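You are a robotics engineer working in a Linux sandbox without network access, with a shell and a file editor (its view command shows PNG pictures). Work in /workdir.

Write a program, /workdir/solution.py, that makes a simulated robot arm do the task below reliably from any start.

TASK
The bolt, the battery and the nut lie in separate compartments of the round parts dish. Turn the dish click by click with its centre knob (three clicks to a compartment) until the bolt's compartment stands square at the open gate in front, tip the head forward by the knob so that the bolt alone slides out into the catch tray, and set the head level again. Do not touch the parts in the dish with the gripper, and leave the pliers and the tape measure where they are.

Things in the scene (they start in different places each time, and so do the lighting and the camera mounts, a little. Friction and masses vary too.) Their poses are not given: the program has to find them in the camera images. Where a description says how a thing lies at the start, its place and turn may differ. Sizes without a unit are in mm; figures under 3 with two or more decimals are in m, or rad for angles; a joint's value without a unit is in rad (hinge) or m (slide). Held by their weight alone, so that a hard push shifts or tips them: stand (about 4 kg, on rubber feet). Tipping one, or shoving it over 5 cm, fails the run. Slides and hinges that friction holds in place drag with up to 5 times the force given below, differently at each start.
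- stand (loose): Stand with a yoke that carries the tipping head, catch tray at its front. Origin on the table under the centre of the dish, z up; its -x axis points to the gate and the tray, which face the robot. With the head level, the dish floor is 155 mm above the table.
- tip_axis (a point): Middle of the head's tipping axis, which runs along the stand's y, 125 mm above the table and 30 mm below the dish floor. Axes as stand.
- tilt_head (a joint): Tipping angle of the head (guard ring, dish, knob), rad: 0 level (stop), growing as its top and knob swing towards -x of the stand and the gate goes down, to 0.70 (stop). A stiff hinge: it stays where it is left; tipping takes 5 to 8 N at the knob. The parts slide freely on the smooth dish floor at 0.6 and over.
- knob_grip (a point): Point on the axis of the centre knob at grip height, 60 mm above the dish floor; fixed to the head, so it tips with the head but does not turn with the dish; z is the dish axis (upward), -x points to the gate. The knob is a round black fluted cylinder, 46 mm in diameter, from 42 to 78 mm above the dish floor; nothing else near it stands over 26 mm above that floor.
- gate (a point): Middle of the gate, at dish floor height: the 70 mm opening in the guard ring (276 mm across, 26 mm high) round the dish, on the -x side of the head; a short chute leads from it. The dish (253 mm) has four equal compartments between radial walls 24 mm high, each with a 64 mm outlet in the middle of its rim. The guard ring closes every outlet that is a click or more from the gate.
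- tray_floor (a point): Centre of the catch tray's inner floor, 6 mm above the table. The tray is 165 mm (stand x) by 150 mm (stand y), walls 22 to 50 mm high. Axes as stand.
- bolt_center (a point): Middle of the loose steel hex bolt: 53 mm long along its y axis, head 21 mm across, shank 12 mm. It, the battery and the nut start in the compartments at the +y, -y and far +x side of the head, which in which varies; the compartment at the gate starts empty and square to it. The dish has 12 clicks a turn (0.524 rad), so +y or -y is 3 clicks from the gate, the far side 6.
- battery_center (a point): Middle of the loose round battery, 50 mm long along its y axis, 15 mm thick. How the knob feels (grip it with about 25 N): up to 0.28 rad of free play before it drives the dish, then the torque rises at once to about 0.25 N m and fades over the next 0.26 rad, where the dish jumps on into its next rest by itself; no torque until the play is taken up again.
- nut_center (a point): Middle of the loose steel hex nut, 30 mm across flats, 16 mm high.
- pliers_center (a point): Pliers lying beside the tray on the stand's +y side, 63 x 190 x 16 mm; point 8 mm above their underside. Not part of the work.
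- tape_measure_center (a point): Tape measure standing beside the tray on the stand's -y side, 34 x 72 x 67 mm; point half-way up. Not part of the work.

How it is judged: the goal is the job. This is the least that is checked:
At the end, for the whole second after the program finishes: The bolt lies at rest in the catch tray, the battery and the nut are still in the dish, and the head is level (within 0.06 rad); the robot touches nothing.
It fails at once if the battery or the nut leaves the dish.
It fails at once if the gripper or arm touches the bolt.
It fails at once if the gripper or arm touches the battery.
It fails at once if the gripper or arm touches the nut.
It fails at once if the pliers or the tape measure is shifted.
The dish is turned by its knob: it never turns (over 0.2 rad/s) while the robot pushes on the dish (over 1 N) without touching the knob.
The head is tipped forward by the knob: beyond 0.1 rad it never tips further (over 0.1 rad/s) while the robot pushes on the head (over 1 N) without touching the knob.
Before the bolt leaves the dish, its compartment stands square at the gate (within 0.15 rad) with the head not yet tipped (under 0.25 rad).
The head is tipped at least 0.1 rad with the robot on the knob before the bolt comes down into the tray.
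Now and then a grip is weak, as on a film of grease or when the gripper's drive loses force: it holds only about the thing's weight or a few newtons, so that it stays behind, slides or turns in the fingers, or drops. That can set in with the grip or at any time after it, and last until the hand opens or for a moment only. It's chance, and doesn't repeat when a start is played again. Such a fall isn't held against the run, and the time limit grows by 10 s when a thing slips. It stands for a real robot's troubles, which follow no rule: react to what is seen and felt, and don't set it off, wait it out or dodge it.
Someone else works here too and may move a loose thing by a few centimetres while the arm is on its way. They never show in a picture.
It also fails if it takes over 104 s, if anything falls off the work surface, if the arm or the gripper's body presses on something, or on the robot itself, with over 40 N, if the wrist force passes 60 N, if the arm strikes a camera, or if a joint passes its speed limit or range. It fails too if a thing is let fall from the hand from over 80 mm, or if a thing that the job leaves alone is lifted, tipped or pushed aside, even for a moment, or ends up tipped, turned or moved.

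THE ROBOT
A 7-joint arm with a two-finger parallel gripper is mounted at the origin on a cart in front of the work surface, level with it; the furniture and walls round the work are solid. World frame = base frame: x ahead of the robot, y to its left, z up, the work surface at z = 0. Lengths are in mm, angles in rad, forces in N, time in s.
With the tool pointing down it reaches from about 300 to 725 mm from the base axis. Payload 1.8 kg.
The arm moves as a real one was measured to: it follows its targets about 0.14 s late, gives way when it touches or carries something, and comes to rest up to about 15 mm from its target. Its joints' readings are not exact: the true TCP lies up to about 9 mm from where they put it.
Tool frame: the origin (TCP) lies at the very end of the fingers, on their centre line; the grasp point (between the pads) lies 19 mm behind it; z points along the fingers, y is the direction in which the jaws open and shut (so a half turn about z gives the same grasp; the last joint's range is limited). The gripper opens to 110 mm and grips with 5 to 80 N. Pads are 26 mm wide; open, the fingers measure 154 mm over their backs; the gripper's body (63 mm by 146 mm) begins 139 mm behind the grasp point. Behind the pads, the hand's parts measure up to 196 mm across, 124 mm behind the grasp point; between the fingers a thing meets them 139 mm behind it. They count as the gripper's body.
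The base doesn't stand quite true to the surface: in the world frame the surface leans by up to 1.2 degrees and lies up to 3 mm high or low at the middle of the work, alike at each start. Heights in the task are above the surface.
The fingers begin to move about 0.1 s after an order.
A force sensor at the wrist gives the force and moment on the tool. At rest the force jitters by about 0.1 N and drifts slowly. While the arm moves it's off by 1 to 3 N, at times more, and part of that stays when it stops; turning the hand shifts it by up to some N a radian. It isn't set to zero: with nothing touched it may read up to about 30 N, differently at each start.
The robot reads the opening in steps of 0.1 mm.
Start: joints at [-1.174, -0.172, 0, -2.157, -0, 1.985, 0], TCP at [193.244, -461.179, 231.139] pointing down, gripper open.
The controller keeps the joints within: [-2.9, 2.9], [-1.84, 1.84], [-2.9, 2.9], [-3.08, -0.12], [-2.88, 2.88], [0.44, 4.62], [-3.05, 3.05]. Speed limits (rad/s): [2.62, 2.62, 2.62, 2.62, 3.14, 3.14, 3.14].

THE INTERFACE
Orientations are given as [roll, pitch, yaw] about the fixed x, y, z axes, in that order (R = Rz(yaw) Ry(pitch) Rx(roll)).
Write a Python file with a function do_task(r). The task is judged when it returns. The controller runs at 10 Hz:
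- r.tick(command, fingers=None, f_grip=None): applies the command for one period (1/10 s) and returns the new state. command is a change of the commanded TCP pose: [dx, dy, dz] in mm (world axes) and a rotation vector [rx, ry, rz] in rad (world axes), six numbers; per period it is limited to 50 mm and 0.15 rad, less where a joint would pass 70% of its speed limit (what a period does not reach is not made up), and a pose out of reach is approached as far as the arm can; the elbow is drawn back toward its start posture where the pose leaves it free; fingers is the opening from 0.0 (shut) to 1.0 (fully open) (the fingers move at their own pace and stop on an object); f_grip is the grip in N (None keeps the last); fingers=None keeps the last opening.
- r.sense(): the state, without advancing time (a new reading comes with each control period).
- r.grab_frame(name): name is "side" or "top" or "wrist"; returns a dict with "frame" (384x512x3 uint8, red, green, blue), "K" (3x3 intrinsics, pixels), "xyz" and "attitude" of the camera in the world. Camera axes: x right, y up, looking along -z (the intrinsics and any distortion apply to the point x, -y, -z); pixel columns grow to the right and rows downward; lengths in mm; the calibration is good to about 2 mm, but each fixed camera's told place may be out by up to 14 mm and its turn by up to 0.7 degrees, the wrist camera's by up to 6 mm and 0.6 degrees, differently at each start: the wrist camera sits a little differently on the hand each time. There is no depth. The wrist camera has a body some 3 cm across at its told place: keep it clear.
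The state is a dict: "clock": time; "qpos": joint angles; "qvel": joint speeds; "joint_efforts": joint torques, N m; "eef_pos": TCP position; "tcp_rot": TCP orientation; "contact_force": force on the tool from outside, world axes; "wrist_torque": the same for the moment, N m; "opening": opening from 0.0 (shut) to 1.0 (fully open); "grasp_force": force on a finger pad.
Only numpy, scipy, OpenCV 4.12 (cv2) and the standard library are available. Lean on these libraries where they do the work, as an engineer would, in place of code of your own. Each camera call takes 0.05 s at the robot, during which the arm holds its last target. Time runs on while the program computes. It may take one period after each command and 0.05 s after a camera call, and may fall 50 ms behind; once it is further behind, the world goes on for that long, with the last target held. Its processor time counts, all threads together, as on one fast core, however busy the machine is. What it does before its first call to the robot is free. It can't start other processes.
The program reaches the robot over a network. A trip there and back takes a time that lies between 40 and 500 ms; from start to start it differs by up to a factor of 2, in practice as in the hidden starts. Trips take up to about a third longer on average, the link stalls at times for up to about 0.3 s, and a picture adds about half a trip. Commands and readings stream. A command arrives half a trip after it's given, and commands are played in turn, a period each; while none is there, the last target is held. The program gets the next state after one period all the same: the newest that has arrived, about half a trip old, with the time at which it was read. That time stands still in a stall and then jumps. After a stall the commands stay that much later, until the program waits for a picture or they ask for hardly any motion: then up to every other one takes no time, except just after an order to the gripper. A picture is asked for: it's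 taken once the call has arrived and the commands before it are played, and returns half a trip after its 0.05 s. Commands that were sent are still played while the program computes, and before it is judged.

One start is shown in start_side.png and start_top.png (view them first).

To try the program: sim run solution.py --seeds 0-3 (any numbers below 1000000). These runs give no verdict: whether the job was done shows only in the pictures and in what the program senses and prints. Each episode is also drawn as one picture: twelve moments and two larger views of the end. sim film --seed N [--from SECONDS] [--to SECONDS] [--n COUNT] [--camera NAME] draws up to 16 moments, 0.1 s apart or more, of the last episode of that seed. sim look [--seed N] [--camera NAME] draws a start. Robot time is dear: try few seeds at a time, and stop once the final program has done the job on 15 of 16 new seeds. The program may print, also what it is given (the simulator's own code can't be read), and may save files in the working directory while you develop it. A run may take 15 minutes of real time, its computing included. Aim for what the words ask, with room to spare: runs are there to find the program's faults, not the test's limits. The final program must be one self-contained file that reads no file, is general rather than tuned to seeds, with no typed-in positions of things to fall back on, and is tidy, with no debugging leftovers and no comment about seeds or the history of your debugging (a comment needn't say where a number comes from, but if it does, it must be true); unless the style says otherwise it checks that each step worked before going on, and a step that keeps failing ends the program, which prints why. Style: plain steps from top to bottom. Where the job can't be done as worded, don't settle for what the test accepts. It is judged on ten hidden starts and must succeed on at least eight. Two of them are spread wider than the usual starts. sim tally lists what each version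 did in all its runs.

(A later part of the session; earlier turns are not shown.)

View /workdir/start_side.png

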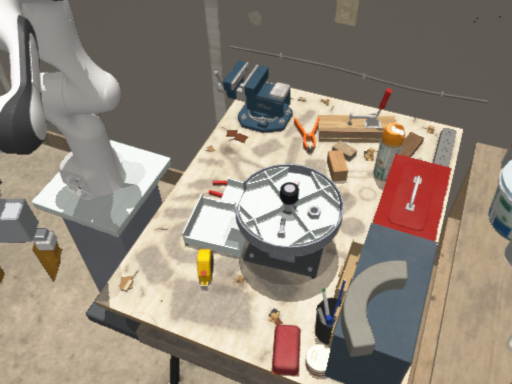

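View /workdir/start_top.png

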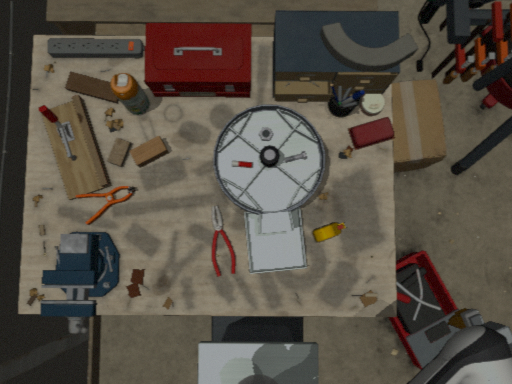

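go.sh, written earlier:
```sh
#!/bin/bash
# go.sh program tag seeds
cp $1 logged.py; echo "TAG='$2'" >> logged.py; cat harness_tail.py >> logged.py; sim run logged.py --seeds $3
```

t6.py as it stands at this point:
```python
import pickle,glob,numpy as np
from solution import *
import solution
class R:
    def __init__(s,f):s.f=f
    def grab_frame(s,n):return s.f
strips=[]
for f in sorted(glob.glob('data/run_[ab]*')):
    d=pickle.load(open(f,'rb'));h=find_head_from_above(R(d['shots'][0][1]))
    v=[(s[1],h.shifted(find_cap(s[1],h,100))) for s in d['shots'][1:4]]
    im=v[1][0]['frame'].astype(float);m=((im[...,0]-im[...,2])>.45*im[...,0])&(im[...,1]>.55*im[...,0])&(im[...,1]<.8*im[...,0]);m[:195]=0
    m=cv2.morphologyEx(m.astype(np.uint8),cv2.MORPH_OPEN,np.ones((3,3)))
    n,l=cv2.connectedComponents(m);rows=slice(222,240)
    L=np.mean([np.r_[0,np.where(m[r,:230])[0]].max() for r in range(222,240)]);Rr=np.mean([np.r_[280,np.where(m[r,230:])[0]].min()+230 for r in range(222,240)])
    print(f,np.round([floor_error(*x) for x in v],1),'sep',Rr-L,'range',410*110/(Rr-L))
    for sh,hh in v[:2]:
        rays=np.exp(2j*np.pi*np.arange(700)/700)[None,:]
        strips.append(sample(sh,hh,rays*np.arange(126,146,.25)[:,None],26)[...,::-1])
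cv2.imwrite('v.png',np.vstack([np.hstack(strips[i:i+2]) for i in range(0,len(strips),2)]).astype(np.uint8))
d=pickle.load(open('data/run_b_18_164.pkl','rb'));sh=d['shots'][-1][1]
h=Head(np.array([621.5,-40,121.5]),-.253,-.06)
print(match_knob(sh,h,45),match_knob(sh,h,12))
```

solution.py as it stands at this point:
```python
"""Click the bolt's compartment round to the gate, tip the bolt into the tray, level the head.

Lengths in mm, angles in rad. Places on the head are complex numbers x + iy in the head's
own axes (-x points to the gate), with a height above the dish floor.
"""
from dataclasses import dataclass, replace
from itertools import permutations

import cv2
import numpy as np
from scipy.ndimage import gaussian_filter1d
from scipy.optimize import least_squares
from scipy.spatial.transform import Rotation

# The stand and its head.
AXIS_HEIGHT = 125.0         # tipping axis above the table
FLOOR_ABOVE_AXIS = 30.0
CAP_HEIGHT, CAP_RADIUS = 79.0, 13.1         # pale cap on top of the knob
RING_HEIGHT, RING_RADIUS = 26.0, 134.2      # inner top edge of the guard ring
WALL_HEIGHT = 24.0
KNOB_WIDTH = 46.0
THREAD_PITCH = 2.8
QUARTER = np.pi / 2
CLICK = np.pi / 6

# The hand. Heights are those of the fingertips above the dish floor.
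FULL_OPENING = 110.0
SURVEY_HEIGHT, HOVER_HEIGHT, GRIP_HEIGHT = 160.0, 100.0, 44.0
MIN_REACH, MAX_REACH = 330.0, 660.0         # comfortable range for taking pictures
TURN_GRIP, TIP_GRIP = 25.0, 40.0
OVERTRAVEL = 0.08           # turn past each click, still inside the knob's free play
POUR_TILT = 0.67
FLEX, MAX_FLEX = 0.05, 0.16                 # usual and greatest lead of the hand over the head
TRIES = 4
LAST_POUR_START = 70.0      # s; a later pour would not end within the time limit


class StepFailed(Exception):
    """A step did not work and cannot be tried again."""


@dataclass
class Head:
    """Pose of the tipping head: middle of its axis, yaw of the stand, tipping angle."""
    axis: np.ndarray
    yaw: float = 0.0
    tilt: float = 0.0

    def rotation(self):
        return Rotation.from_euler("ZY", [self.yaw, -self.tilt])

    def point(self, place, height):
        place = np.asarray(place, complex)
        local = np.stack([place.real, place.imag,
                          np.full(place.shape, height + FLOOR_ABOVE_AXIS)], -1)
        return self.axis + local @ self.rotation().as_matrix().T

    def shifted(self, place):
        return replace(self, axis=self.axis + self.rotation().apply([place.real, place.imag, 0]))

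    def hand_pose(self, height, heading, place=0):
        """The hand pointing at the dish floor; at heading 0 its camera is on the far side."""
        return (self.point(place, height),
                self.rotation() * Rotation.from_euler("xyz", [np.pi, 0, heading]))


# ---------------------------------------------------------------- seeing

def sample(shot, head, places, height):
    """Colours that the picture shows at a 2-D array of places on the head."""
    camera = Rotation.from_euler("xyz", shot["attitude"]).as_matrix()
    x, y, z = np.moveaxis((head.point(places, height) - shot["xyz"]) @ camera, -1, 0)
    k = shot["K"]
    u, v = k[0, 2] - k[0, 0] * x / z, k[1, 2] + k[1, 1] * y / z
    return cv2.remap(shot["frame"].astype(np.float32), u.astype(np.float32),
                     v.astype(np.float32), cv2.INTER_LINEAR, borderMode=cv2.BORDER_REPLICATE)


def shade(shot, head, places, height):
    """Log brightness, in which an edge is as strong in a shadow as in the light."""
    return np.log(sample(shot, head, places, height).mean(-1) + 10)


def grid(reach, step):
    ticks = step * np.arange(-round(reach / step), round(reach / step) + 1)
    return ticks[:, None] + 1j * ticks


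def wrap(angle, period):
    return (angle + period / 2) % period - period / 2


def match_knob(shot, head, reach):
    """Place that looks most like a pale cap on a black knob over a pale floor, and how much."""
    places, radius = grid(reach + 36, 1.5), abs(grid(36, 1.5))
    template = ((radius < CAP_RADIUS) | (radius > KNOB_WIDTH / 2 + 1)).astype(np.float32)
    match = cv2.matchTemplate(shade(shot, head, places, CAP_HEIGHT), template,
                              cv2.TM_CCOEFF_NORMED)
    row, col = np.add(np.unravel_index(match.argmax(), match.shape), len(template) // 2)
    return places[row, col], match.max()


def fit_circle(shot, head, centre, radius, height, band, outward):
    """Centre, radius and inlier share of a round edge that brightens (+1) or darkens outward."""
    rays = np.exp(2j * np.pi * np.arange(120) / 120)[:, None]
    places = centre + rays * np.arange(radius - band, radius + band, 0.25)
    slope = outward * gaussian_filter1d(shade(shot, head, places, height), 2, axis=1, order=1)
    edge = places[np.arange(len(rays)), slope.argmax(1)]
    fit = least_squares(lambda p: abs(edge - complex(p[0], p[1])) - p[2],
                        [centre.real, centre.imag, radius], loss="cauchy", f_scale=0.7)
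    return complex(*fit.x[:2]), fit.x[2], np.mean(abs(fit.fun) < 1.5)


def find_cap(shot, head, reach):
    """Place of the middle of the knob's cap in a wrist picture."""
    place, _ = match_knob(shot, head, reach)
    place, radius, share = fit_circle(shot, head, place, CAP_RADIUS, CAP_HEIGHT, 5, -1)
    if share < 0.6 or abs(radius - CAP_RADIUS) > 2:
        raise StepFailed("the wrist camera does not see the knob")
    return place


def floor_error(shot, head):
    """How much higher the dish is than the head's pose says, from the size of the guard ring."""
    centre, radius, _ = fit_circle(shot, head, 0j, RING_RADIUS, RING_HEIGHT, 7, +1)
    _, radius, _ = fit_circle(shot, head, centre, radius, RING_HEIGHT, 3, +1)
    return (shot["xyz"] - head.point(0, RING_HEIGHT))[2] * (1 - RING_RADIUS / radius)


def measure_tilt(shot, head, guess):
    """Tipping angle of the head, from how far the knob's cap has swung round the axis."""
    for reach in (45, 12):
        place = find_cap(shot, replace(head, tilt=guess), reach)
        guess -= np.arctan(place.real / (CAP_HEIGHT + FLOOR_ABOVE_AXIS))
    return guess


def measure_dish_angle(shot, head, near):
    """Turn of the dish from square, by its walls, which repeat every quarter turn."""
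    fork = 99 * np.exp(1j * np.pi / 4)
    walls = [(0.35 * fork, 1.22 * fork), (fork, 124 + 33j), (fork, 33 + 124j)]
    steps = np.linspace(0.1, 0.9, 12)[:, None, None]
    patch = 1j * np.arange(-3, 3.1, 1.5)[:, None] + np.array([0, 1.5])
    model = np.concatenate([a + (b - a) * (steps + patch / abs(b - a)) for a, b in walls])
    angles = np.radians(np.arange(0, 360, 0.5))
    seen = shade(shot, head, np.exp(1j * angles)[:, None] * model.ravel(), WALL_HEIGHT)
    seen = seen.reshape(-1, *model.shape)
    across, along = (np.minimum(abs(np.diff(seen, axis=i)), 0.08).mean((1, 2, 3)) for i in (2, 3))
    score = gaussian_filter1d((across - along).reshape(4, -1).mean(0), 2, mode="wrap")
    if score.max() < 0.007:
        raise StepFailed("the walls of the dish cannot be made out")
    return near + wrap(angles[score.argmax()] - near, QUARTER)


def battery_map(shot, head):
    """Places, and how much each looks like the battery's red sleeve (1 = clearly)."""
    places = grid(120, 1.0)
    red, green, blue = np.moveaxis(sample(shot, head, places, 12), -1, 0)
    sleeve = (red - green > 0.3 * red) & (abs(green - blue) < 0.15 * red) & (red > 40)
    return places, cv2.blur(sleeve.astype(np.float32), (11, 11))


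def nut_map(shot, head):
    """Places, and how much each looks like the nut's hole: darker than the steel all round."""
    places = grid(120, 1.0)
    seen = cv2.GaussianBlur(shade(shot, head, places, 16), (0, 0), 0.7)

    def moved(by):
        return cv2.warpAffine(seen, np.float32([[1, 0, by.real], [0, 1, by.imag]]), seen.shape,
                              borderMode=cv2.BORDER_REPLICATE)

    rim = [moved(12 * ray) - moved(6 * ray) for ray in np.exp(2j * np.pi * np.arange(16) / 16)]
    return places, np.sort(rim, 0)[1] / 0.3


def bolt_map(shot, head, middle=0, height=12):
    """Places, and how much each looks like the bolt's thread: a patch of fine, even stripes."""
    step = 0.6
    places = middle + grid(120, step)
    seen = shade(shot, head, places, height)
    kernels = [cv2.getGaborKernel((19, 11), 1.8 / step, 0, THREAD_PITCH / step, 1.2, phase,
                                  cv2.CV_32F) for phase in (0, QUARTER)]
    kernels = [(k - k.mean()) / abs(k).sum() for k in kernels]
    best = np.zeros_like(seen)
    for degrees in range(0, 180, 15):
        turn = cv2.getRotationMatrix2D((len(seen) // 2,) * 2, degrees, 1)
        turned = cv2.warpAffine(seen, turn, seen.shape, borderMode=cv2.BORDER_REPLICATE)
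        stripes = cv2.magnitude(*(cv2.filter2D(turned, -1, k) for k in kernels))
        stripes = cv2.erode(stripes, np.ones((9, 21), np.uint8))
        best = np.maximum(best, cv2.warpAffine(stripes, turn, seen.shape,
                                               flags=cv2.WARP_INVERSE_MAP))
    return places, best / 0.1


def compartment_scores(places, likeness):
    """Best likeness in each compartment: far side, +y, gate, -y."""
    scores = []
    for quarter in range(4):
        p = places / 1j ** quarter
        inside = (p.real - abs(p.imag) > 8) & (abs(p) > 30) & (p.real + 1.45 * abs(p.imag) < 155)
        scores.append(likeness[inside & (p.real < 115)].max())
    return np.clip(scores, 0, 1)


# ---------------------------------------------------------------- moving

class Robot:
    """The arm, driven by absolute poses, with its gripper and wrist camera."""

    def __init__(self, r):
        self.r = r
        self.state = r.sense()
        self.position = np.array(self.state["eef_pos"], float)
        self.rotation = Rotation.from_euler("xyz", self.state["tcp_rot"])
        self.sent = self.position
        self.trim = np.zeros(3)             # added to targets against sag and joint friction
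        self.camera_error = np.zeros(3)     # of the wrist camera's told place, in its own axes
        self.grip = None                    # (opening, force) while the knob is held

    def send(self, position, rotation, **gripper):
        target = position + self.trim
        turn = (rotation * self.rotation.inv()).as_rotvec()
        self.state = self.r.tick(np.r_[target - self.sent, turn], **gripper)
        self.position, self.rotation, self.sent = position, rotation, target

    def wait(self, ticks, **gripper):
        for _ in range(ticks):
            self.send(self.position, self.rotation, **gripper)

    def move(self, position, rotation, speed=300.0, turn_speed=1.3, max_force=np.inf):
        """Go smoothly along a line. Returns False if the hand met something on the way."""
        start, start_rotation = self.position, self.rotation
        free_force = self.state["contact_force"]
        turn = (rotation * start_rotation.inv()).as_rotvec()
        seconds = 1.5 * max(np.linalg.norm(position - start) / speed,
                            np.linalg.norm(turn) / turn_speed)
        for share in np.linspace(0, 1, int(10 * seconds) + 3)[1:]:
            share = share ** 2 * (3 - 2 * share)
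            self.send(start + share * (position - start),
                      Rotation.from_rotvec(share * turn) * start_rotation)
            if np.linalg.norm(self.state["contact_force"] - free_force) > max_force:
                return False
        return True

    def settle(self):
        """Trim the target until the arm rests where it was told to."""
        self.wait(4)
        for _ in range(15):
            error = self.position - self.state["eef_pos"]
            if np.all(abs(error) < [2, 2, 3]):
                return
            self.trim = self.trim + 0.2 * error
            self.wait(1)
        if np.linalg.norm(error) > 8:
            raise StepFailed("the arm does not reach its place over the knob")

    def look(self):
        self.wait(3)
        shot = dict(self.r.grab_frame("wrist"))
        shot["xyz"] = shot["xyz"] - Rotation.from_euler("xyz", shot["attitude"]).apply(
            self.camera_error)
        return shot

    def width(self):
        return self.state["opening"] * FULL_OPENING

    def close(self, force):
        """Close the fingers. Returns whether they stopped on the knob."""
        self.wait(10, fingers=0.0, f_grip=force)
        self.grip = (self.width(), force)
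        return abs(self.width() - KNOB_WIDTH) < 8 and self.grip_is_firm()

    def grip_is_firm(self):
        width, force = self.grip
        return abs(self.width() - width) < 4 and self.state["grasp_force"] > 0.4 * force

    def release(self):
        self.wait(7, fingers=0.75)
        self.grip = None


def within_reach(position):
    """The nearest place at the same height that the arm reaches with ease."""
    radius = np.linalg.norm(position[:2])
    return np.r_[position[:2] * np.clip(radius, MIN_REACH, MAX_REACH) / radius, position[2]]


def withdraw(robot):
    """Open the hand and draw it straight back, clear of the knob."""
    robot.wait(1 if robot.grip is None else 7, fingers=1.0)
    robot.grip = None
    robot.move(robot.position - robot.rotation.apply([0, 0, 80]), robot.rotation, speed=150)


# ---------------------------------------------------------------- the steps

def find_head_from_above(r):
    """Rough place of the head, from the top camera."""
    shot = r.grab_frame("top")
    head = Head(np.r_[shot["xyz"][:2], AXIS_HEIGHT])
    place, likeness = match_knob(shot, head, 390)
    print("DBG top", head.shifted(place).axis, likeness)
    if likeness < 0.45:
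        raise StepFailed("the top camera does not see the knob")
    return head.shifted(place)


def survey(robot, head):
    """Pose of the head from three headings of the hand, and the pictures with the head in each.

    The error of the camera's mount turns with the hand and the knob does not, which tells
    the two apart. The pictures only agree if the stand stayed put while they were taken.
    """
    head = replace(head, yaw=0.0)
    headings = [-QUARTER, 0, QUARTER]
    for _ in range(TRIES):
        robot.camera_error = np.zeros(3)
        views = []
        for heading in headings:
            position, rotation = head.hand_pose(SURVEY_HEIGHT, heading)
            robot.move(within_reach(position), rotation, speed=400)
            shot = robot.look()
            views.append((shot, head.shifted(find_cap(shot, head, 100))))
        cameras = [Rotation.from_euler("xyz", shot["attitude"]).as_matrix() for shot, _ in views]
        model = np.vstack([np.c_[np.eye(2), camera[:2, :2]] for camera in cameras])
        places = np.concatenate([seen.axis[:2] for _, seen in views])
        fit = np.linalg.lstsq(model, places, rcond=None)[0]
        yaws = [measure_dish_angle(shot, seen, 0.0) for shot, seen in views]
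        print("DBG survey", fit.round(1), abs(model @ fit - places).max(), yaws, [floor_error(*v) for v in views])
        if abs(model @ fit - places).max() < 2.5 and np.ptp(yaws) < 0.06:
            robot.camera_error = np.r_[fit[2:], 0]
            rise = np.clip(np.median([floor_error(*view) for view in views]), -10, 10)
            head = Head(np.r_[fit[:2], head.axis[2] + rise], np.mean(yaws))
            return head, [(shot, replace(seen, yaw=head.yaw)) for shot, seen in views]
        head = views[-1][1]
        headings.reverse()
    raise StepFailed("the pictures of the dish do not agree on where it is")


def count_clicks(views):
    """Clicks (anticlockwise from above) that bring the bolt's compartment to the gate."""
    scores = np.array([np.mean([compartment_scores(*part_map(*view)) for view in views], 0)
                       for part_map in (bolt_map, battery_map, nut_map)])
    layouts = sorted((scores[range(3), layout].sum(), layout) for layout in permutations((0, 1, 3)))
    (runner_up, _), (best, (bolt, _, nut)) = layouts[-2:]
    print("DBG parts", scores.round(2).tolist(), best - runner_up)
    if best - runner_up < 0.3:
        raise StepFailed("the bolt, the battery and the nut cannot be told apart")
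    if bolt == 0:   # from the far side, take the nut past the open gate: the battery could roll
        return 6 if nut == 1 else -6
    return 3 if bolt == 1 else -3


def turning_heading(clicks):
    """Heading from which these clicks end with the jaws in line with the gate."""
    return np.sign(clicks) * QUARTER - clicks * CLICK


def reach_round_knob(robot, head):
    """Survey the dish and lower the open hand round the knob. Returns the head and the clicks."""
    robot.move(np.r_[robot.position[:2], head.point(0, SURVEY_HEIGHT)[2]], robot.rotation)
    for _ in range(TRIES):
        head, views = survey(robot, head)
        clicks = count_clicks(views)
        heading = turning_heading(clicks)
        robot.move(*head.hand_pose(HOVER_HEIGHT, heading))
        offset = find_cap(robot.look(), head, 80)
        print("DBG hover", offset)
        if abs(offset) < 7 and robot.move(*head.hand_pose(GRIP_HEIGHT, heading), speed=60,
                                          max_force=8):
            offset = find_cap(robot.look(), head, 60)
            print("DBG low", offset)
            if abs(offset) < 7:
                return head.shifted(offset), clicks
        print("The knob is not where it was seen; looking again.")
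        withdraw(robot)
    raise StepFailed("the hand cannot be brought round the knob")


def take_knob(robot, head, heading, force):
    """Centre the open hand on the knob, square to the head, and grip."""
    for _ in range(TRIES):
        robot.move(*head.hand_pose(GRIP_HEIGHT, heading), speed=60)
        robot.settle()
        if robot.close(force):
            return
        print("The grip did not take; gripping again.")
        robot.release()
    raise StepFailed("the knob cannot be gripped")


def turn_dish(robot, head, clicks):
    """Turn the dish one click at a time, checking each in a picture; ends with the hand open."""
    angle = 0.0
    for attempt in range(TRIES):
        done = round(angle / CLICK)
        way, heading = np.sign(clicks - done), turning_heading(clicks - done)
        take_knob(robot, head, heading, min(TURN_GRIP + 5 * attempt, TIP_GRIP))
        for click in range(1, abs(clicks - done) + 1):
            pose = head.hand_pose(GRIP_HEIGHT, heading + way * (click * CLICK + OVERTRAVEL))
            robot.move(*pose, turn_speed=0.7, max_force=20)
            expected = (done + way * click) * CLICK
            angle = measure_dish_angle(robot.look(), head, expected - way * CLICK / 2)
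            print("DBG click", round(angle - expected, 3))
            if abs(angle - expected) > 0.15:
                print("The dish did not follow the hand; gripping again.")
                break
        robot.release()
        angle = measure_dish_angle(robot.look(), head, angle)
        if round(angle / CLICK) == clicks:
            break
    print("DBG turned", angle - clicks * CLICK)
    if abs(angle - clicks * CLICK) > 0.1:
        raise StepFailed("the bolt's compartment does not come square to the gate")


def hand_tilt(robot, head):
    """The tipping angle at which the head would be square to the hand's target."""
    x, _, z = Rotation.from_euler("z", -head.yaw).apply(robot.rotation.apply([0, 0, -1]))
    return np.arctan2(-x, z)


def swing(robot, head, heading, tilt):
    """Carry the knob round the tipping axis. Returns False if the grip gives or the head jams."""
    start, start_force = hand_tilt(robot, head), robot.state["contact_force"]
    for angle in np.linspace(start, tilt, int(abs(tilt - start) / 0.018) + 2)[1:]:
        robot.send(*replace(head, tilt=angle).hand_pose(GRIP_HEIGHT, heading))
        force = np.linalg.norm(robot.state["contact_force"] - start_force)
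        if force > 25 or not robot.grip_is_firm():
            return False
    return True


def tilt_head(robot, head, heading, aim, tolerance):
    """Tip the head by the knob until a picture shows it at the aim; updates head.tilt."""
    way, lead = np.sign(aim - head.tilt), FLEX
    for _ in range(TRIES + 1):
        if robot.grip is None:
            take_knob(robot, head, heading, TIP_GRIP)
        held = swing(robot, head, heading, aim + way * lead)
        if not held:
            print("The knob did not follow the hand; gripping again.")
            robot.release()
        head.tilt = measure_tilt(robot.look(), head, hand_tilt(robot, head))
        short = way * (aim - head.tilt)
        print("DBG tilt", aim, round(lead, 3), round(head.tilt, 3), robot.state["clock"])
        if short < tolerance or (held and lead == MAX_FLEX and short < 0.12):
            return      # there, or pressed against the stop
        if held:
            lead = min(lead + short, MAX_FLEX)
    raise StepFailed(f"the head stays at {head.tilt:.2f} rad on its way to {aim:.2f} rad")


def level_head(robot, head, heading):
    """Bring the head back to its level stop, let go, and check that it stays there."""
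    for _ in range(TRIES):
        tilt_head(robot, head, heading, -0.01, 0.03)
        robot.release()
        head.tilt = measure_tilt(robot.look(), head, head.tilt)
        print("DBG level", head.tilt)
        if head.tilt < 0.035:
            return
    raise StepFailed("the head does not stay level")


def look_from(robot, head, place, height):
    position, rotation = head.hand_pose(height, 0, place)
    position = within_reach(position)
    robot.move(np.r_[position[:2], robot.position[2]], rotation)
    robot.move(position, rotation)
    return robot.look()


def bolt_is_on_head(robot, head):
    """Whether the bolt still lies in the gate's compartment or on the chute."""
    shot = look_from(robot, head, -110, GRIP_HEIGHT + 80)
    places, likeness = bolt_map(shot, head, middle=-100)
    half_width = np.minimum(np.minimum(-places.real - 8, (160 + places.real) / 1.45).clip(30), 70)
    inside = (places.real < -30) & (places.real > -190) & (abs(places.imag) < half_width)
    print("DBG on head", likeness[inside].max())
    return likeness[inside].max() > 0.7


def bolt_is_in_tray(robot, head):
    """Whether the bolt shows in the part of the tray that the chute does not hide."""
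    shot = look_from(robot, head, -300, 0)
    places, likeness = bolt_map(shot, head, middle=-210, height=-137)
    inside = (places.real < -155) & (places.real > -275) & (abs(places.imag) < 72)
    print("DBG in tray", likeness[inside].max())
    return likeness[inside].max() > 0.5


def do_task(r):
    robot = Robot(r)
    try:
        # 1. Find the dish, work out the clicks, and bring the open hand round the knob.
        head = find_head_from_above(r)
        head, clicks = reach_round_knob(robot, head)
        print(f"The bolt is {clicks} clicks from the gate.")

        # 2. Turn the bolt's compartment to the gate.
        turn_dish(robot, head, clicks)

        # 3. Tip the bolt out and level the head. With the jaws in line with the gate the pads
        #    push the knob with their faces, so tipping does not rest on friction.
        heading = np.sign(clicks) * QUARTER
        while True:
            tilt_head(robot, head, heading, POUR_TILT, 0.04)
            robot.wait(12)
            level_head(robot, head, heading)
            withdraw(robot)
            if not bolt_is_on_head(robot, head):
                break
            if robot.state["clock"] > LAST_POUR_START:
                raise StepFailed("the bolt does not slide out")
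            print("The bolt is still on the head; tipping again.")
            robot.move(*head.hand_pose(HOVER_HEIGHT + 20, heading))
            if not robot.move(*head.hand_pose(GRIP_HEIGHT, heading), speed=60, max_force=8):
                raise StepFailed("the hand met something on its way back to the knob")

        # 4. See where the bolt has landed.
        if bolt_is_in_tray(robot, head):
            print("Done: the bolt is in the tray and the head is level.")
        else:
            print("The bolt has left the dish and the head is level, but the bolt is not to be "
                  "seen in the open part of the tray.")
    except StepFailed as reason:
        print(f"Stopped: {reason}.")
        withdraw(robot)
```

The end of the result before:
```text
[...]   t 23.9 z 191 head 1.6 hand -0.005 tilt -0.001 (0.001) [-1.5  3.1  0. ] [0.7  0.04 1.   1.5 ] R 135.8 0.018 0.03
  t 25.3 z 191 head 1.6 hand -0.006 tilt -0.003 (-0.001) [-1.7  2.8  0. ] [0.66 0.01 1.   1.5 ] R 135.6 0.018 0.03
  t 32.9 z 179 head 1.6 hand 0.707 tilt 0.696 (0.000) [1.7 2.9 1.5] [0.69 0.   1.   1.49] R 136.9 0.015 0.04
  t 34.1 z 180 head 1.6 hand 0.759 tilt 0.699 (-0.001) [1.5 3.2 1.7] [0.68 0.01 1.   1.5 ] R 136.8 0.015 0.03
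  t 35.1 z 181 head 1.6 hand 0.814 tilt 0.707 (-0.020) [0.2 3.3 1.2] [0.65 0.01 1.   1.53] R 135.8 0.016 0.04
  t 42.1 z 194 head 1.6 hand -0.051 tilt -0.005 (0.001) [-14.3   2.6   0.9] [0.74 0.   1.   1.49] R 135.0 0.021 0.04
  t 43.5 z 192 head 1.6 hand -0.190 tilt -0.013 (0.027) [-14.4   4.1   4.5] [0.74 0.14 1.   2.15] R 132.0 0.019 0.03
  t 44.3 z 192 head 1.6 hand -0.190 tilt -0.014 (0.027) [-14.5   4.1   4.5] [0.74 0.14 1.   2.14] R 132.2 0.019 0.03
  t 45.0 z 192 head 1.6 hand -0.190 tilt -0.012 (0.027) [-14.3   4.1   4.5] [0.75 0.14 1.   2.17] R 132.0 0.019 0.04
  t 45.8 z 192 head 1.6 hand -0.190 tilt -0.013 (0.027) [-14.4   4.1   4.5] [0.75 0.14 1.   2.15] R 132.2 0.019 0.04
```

```bash
cd /workdir; python3 - <<'E'
s=open('solution.py').read()
def between(a,b,new):
    global s
    i=s.index(a);j=s.index(b,i);s=s[:i]+new+s[j:]
def rep(a,b):
    global s
    assert s.count(a)==1,a
    s=s.replace(a,b)
rep("RING_HEIGHT, RING_RADIUS = 26.0, 134.2      # inner top edge of the guard ring","RING_HEIGHT, RING_RADIUS, RING_THICKNESS = 26.0, 138.0, 3.7")
rep("POUR_TILT = 0.67\nFLEX, MAX_FLEX = 0.05, 0.16                 # usual and greatest lead of the hand over the head",
    "POUR_TILT = 0.655           # steep enough to slide, short of the stop\nLEVEL_TILT = -0.025         # lightly against the level stop\nLEAD, MAX_LEAD = 0.03, 0.12                 # of the hand's target over the head")
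between("def match_knob","def measure_dish_angle",'''def round_spots(shot, head, places, height, inner, outer, outward):
    """By how much each place is darker (outward +1) or paler (-1) than all that lies round it."""
    seen = cv2.GaussianBlur(shade(shot, head, places, height), (0, 0), 0.7)
    step = abs(places[0, 1] - places[0, 0])

    def moved(by):
        shift = np.float32([[1, 0, by.real / step], [0, 1, by.imag / step]])
        return cv2.warpAffine(seen, shift, seen.shape, borderMode=cv2.BORDER_REPLICATE)

    contrasts = [outward * (moved(outer * ray) - moved(inner * ray)) for ray in rays(16)]
    return np.sort(contrasts, 0)[1]


def spot_cap(shot, head, reach):
    """Rough place of the pale cap on the black knob, and its contrast."""
    places = grid(reach + 20, 1.5)
    contrast = cv2.blur(round_spots(shot, head, places, CAP_HEIGHT, 8, 18, -1).clip(0), (3, 3))
    return places.flat[contrast.argmax()], contrast.max()


def find_cap(shot, head, reach):
    """Place of the middle of the cap in a wrist picture, from a circle fitted to its edge."""
    centre, _ = spot_cap(shot, head, reach)
    places = centre + rays(120)[:, None] * np.arange(CAP_RADIUS - 6, CAP_RADIUS + 6, 0.25)
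    slope = gaussian_filter1d(shade(shot, head, places, CAP_HEIGHT), 2, axis=1, order=1)
    edge = places[np.arange(len(places)), slope.argmin(1)]
    fit = least_squares(lambda p: abs(edge - complex(p[0], p[1])) - p[2],
                        [centre.real, centre.imag, CAP_RADIUS], loss="cauchy", f_scale=0.7)
    if np.mean(abs(fit.fun) < 1.5) < 0.5 or abs(fit.x[2] - CAP_RADIUS) > 2:
        raise StepFailed("the wrist camera does not see the knob")
    return complex(*fit.x[:2])


def ring_offset(shot, head, centre):
    """How far along x the guard ring seems to lie from the centre, by both edges of its top."""
    step, directions = 0.25, rays(120)
    radii = np.arange(RING_RADIUS - 35, RING_RADIUS + 35, step)
    seen = shade(shot, head, centre + directions[:, None] * radii, RING_HEIGHT)
    slope = gaussian_filter1d(gaussian_filter1d(seen, 2, axis=1, order=1).clip(0, 0.03), 2, axis=1)
    edges = slope + np.roll(slope, round(RING_THICKNESS / step), 1)
    circles = np.mgrid[-22:22:0.6, -3:3.1:0.75, RING_RADIUS - 6:RING_RADIUS + 6:0.6].reshape(3, -1)
    crossings = circles.T @ [directions.real, directions.imag, np.ones(len(directions))]
    columns = np.rint((crossings - radii[0]) / step).astype(int)
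    return circles[0, edges[np.arange(len(directions)), columns].sum(1).argmax()]


def measure_head(shot, head):
    """The head's pose as a wrist picture shows it, starting from a guess.

    A wrong tipping angle makes the ring seem off-centre to the cap, both because the cap
    stands higher and because the ring's raised side is nearer the camera.
    """
    for _ in range(3):
        cap = find_cap(shot, head, 45)
        distance = np.linalg.norm(shot["xyz"] - head.point(0, RING_HEIGHT))
        lever = CAP_HEIGHT - RING_HEIGHT + RING_RADIUS ** 2 / distance
        error = ring_offset(shot, head, cap) / lever
        tipped = replace(head, tilt=head.tilt + error)
        tipped.axis = head.axis + head.point(cap, CAP_HEIGHT) - tipped.point(0, CAP_HEIGHT)
        head = tipped
        if abs(error) < 0.015:
            break
    return head


''')
rep('''def wrap(angle''','''def rays(count):
    return np.exp(2j * np.pi * np.arange(count) / count)


def wrap(angle''')
between('''    seen = cv2.GaussianBlur(shade(shot, head, places, 16)''',"def bolt_map",'''    return places, round_spots(shot, head, places, 16, 6, 12, +1) / 0.3


''')
rep('''    place, likeness = match_knob(shot, head, 390)
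    print("DBG top", head.shifted(place).axis, likeness)
    if likeness < 0.45:''','''    place, contrast = spot_cap(shot, head, 400)
    print("DBG top", head.shifted(place).axis, contrast)
    if contrast < 0.3:''')
rep(''', yaws, [floor_error(*v) for v in views])''',', np.round(yaws, 3))')
rep('''            rise = np.clip(np.median([floor_error(*view) for view in views]), -10, 10)
            head = Head(np.r_[fit[:2], head.axis[2] + rise], np.mean(yaws))''','''            head = Head(np.r_[fit[:2], AXIS_HEIGHT], np.mean(yaws))''')
rep('''        self.grip = (self.width(), force)
''','''        self.grip = (self.width(), force)
        self.trim = self.trim / 2           # the rest would only strain against the knob
''')
rep('''    """Turn the dish one click at a time, checking each in a picture; ends with the hand open."""''','''    """Turn the dish one click at a time, checking each in a picture; ends with the hand open."""''')
rep('''        robot.release()
        angle = measure_dish_angle(robot.look(), head, angle)
''','''        angle = measure_dish_angle(let_go(robot, head), head, angle)
''')
between("def hand_tilt","def swing",'')
rep("def turn_dish(",'''def hand_tilt(robot, head):
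    """The tipping angle at which the head would be square to the hand's target."""
    x, _, z = Rotation.from_euler("z", -head.yaw).apply(robot.rotation.apply([0, 0, -1]))
    return np.arctan2(-x, z)


def let_go(robot, head):
    """Open the hand and update the head's pose from a new picture, which is returned."""
    robot.release()
    shot = robot.look()
    seen = measure_head(shot, replace(head, tilt=hand_tilt(robot, head)))
    print("DBG let go", (seen.axis - head.axis).round(1), round(seen.tilt, 3))
    head.axis, head.tilt = seen.axis, seen.tilt
    return shot


def turn_dish(''')
between("def tilt_head","def look_from",'''def tilt_head(robot, head, heading, aim):
    """Tip the head by the knob until a picture shows it at the aim; updates the head's pose."""
    way, lead = np.sign(aim - head.tilt), LEAD
    for _ in range(TRIES + 1):
        if robot.grip is None:
            take_knob(robot, head, heading, TIP_GRIP)
        if swing(robot, head, heading, aim + way * lead):
            head.tilt = measure_head(robot.look(), replace(head, tilt=aim)).tilt
        else:
            print("The knob did not follow the hand; gripping again.")
            let_go(robot, head)
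        short = way * (aim - head.tilt)
        print("DBG tilt", aim, round(lead, 3), round(head.tilt, 3), robot.state["clock"])
        if short < 0.045:
            return
        if robot.grip is not None:
            lead = min(lead + 0.7 * short, MAX_LEAD)
    raise StepFailed(f"the head stays at {head.tilt:.2f} rad on its way to {aim:.2f} rad")


def level_head(robot, head, heading):
    """Bring the head back to its level stop, let go, and check that it stays there."""
    for _ in range(TRIES):
        tilt_head(robot, head, heading, LEVEL_TILT)
        if robot.grip is not None:
            let_go(robot, head)
        if head.tilt < 0.03:
            return
    raise StepFailed("the head does not stay level")


''')
rep("tilt_head(robot, head, heading, POUR_TILT, 0.04)","tilt_head(robot, head, heading, POUR_TILT)")
rep("if force > 25 or","if force > 20 or")
open('solution.py','w').write(s)
E
cat > t8.py <<'E'
import pickle,glob,numpy as np,time,sys
from solution import *
class R:
    def __init__(s,f):s.f=f
    def grab_frame(s,n):return s.f
for f in sorted(glob.glob(sys.argv[1])):
    d=pickle.load(open(f,'rb'));h=find_head_from_above(R(d['shots'][0][1]))
    sh=d['shots'][2][1];h=h.shifted(find_cap(sh,h,100));h.yaw=measure_dish_angle(sh,h,0)
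    for n,sh,st in d['shots'][4:]:
        if n!='wrist' or np.linalg.norm(st['eef_pos'][:2]-h.axis[:2])>80 or st['eef_pos'][2]>220:continue
        x,_,z=Rotation.from_euler('z',-h.yaw).apply(Rotation.from_euler('xyz',st['tcp_rot']).apply([0,0,-1]));ht=np.arctan2(-x,z)
        t=time.time();o=[measure_head(sh,replace(h,tilt=ht+e)).tilt for e in (0,-.06,.06,-.15,.15)]
        print('  t %.1f hand %.3f'%(st['clock'],ht),np.round(o,3),'%.2f'%((time.time()-t)/5))
E
python3 t8.py 'data/run_[ab]*'
```

```text
DBG top [634.11400208 -70.64726735 125.        ] 1.1441088
  t 16.9 hand -0.002 [-0.     0.003 -0.002  0.001  0.004] 0.04
  t 20.1 hand -0.004 [0.002 0.006 0.008 0.004 0.006] 0.04
  t 22.1 hand -0.006 [0.005 0.007 0.011 0.006 0.009] 0.04
  t 24.4 hand -0.009 [0.008 0.005 0.008 0.004 0.006] 0.04
  t 31.1 hand 0.644 [0.615 0.615 0.616 0.617 0.619] 0.04
  t 37.2 hand 0.011 [0.042 0.044 0.046 0.042 0.043] 0.05
DBG top [632.85712368 139.27379259 125.        ] 1.1459877
  t 16.6 hand -0.005 [0.006 0.005 0.004 0.003 0.005] 0.05
  t 19.8 hand -0.004 [0.002 0.004 0.009 0.001 0.027] 0.04
  t 21.8 hand -0.006 [0.    0.004 0.003 0.002 0.004] 0.05
  t 23.7 hand -0.008 [ 0.003 -0.     0.004 -0.     0.002] 0.04
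  t 30.4 hand 0.651 [0.631 0.621 0.63  0.621 0.641] 0.04
  t 36.4 hand 0.009 [0.049 0.046 0.048 0.045 0.047] 0.05
DBG top [624.44889802 119.83687102 125.        ] 1.1136554
  t 16.0 hand -0.004 [-0.002 -0.006  0.006  0.002  0.008] 0.04
  t 20.6 hand -0.004 [0.006 0.003 0.004 0.001 0.006] 0.03
  t 22.6 hand -0.003 [-0.001  0.     0.001 -0.001  0.001] 0.04
  t 24.6 hand -0.002 [ 0.    -0.003  0.002  0.     0.002] 0.04
  t 26.0 hand -0.002 [-0.    -0.004 -0.003 -0.    -0.003] 0.04
  t 33.3 hand 0.708 [0.695 0.713 0.692 0.691 0.695] 0.04
  t 34.3 hand 0.744 [0.715 0.722 0.733 0.701 0.7  ] 0.05
  t 41.0 hand -0.045 [-0.005 -0.003 -0.    -0.005 -0.001] 0.05
  t 42.5 hand -0.051 [-0.001  0.001  0.001 -0.     0.004] 0.04
DBG top [629.62820335 -40.3977682  125.        ] 1.102352
  t 15.0 hand -0.006 [ 0.001 -0.001  0.004  0.001  0.001] 0.05
  t 19.6 hand -0.006 [-0.    -0.004  0.002 -0.005  0.   ] 0.04
  t 21.5 hand -0.005 [-0.003 -0.007 -0.002 -0.004 -0.002] 0.05
  t 23.4 hand -0.004 [-0.007 -0.01  -0.005 -0.004 -0.005] 0.04
  t 24.7 hand -0.004 [-0.007 -0.011 -0.005 -0.009 -0.005] 0.04
  t 32.1 hand 0.709 [0.693 0.688 0.69  0.691 0.694] 0.04
  t 38.4 hand -0.043 [-0.008 -0.008 -0.008 -0.009 -0.004] 0.05
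DBG top [624.35940432  13.73244768 125.        ] 0.879359
  t 17.2 hand -0.008 [0.003 0.005 0.004 0.006 0.007] 0.04
  t 21.0 hand -0.007 [0.006 0.006 0.005 0.006 0.013] 0.05
  t 23.0 hand -0.006 [0.005 0.003 0.011 0.001 0.005] 0.04
  t 25.0 hand -0.005 [-0.004  0.003  0.011  0.003  0.009] 0.04
  t 27.0 hand -0.005 [-0.004 -0.002  0.004 -0.002  0.01 ] 0.04
  t 29.1 hand -0.006 [-0.004 -0.002  0.002 -0.002 -0.001] 0.04
  t 31.1 hand -0.007 [-0.006 -0.003 -0.005 -0.003 -0.002] 0.04
  t 32.5 hand -0.007 [-0.001 -0.004 -0.    -0.004 -0.003] 0.04
  t 38.9 hand 0.716 [0.722 0.719 0.719 0.722 0.722] 0.04
  t 45.2 hand -0.047 [-0.002 -0.007  0.    -0.003 -0.004] 0.04
  t 46.6 hand -0.053 [-0.004 -0.002 -0.001 -0.004 -0.001] 0.04
DBG top [602.09858874 -52.6220507  125.        ] 1.1488332
  t 15.3 hand -0.006 [-0.005  0.002  0.007 -0.001  0.007] 0.04
  t 19.9 hand -0.008 [-0.006 -0.01  -0.007 -0.013 -0.003] 0.04
  t 21.9 hand -0.007 [-0.005 -0.005 -0.006 -0.007 -0.007] 0.05
  t 23.9 hand -0.005 [-0.004 -0.001 -0.001 -0.005 -0.001] 0.04
  t 25.3 hand -0.006 [-0.004 -0.002 -0.002 -0.006 -0.002] 0.04
  t 32.9 hand 0.707 [0.695 0.696 0.729 0.694 0.731] 0.04
  t 34.1 hand 0.759 [0.721 0.699 0.7   0.7   0.72 ] 0.05
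  t 35.1 hand 0.814 [0.717 0.717 0.716 0.718 0.705] 0.06
  t 42.1 hand -0.051 [-0.007 -0.006 -0.003 -0.005 -0.002] 0.05
  t 43.5 hand -0.190 [-0.006 -0.017 -0.01  -0.058 -0.006] 0.05
  t 44.3 hand -0.190 [-0.01  -0.017 -0.01  -0.08  -0.006] 0.06
  t 45.0 hand -0.190 [-0.01  -0.017 -0.01  -0.058 -0.006] 0.05
  t 45.8 hand -0.190 [-0.01  -0.017 -0.01  -0.08  -0.006] 0.05
```

```bash
cd /workdir; sed -i 's/scores.round(2).tolist()/scores.astype(float).round(2).tolist()/' solution.py; ./go.sh solution.py c 2,4,6,7,8,9
```

```text
seed 2: ran (47.33 s, 1.01 s of it while the program computed)
  peaks (forces smoothed over 0.04 s; joint_speed as a share of its limit): {'wrist_N': 9.3, 'joint_speed': 0.37}
  printed:
    DBG top [629.62820335 -40.3977682  125.        ] 1.102352
    DBG survey [623.2 -40.5   2.6  -4.2] 0.0381790311152983 [-0.253 -0.244 -0.253]
    DBG parts [[0.16, 0.3, 0.23, 0.99], [1.0, 0.0, 0.0, 0.0], [0.04, 1.0, 0.05, 0.71]] 0.9838593
    DBG hover (-0.2616415751351945+0.20816354802462042j)
    DBG low (-0.6618540349975972+0.3039989237674632j)
    The bolt is -3 clicks from the gate.
    DBG click 0.009
    DBG click 0.009
    DBG click 0.009
    DBG let go [-0.1 -0.1  0. ] -0.008
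    DBG turned 0.008726646259971327
    DBG tilt 0.655 0.03 0.657 31.2083
    DBG tilt -0.025 0.03 -0.008 37.3917
    DBG let go [-0.5  0.1  0.1] -0.01
    DBG on head 0.35145178
    DBG in tray 2.0272837
    Done: the bolt is in the tray and the head is level.
    end 46.0 /workdir/data/run_c_18_164.pkl
seed 4: ran (47.27 s, 0.99 s of it while the program computed)
  peaks (forces smoothed over 0.04 s; joint_speed as a share of its limit): {'wrist_N': 9.21, 'joint_speed': 0.39}
  printed:
    DBG top [602.09858874 -52.6220507  125.        ] 1.1488332
    DBG survey [620.8 -54.7   1.1   1.9] 0.014507644670175068 [-0.244 -0.244 -0.253]
    DBG parts [[0.13, 0.84, 0.09, 0.26], [1.0, 0.0, 0.0, 0.0], [0.33, 0.53, 0.04, 1.0]] 1.0563457
    DBG hover (-0.27152104406140376-0.25673688689705565j)
    DBG low (-0.3444753082153704-0.48573552493334654j)
    The bolt is 3 clicks from the gate.
    DBG click 0.009
    DBG click 0.0
    DBG click 0.0
    DBG let go [-0.1  0.5  0. ] -0.003
    DBG turned 0.0
    DBG tilt 0.655 0.03 0.652 30.8917
    DBG tilt -0.025 0.03 -0.003 37.0083
    DBG let go [-0.4  0.2  0.2] -0.006
    DBG on head 0.12899628
    DBG in tray 1.5769798
    Done: the bolt is in the tray and the head is level.
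    end 45.9 /workdir/data/run_c_543_48.pkl
seed 6: ran (46.35 s, 1.06 s of it while the program computed)
  peaks (forces smoothed over 0.04 s; joint_speed as a share of its limit): {'wrist_N': 9.57, 'joint_speed': 0.38}
  printed:
    DBG top [619.77531535  71.55480926 125.        ] 0.8170729
    DBG survey [626.1  77.6   2.2  -2.5] 0.1082262999195791 [-0.07 -0.07 -0.07]
    DBG parts [[0.32, 0.26, 0.14, 1.0], [1.0, 0.0, 0.0, 0.0], [0.11, 1.0, 0.17, 0.17]] 1.5715907
    DBG hover (-0.7290001391893337-0.3601287732319487j)
    DBG low (-1.7033417125763268-0.5697608897087859j)
    The bolt is -3 clicks from the gate.
    DBG click 0.009
    DBG click 0.009
    DBG click 0.0
    DBG let go [1.1 1.2 0. ] 0.002
    DBG turned 2.220446049250313e-16
    DBG tilt 0.655 0.03 0.673 30.75
    DBG tilt -0.025 0.03 0.001 36.775
    DBG let go [-0.2  0.   0.2] 0.004
    DBG on head 0.29917502
    DBG in tray 2.6594188
    Done: the bolt is in the tray and the head is level.
    end 45.0 /workdir/data/run_c_236_610.pkl
seed 7: stopped at 21.98 s: the arm or the gripper's body pressed on something with over 40 N (21.98 s, 0.72 s of it while the program computed)
  peaks (forces smoothed over 0.04 s; joint_speed as a share of its limit): {'wrist_N': 45.72, 'joint_speed': 0.68}
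  printed:
    DBG top [624.65062813  62.98148485 125.        ] 1.0081725
    DBG survey [ 6.279e+02  6.570e+01 -4.000e-01 -2.000e+00] 0.062057275497863884 [-0.157 -0.157 -0.157]
    DBG parts [[1.0, 0.3, 0.13, 0.18], [0.0, 0.0, 0.0, 1.0], [0.64, 1.0, 0.07, 0.17]] 1.0671823
    DBG hover (-1.8211030499810945-2.279507481624563j)
    The knob is not where it was seen; looking again.
seed 8: ran (46.31 s, 1.0 s of it while the program computed)
  peaks (forces smoothed over 0.04 s; joint_speed as a share of its limit): {'wrist_N': 9.3, 'joint_speed': 0.37}
  printed:
    DBG top [618.64026195  57.97559622 125.        ] 1.1380751
    DBG survey [ 6.228e+02  6.770e+01 -4.000e-01 -2.400e+00] 0.06234181943807471 [0.175 0.166 0.175]
    DBG parts [[0.14, 0.11, 0.29, 1.0], [1.0, 0.0, 0.0, 0.0], [0.26, 0.09, 1.0, 0.41]] 0.56590617
    DBG hover (-0.5624222497477391+0.2525311377040081j)
    DBG low (-1.2833482040978448+0.5705875598531471j)
    The bolt is -3 clicks from the gate.
    DBG click -0.009
    DBG click -0.009
    DBG click 0.0
    DBG let go [0.9 0.2 0. ] -0.003
    DBG turned -0.008726646259971771
    DBG tilt 0.655 0.03 0.678 30.7083
    DBG tilt -0.025 0.03 -0.003 36.7333
    DBG let go [-0.7 -0.2  0.2] -0.006
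    DBG on head 0.24513163
    DBG in tray 2.607901
    Done: the bolt is in the tray and the head is level.
    end 44.9 /workdir/data/run_c_10_18.pkl
seed 9: ran (46.99 s, 0.96 s of it while the program computed)
  peaks (forces smoothed over 0.04 s; joint_speed as a share of its limit): {'wrist_N': 9.46, 'joint_speed': 0.37}
  printed:
    DBG top [628.64477314  12.99222442 125.        ] 1.0445565
    DBG survey [6.195e+02 1.020e+01 3.700e+00 5.000e-01] 0.08743137802400724 [0.166 0.166 0.166]
    DBG parts [[0.27, 0.9, 0.11, 0.12], [0.0, 0.0, 0.0, 1.0], [1.0, 0.36, 0.03, 0.03]] 1.2661006
    DBG hover (-1.095240881670177+0.24677897122678702j)
    DBG low (-2.099244850519068+0.2838001651373059j)
    The bolt is 3 clicks from the gate.
    DBG click -0.0
    DBG click 0.0
    DBG click -0.009
    DBG let go [ 2.4 -1.8  0. ] 0.002
    DBG turned 0.008726646259971549
    DBG tilt 0.655 0.03 0.66 30.925
    DBG tilt -0.025 0.03 0.001 37.05
    DBG let go [-0.2  0.1  0.2] 0.004
    DBG on head 0.076620765
    DBG in tray 1.5647596
    Done: the bolt is in the tray and the head is level.
    end 45.6 /workdir/data/run_c_237_158.pkl
seed 2 drawn, picture: /workdir/pics/film_18_2.png
seed 4 drawn, picture: /workdir/pics/film_18_4.png
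seed 6 drawn, picture: /workdir/pics/film_18_6.png
seed 7 drawn, picture: /workdir/pics/film_18_7.png
seed 8 drawn, picture: /workdir/pics/film_18_8.png
seed 9 drawn, picture: /workdir/pics/film_18_9.png
6 run
```

```bash
cd /workdir; ls -t data | head -8; sim film --seed 7 --from 9 --to 22 --n 16
```

View /workdir/pics/film_18_7.png

```text
run_c_237_158.pkl
run_c_10_18.pkl
run_c_18_164.pkl
run_c_236_610.pkl
run_c_543_48.pkl
run_b_217_1.pkl
run_b_102_537.pkl
run_b_543_48.pkl
picture: /workdir/pics/part_0_7.png
```

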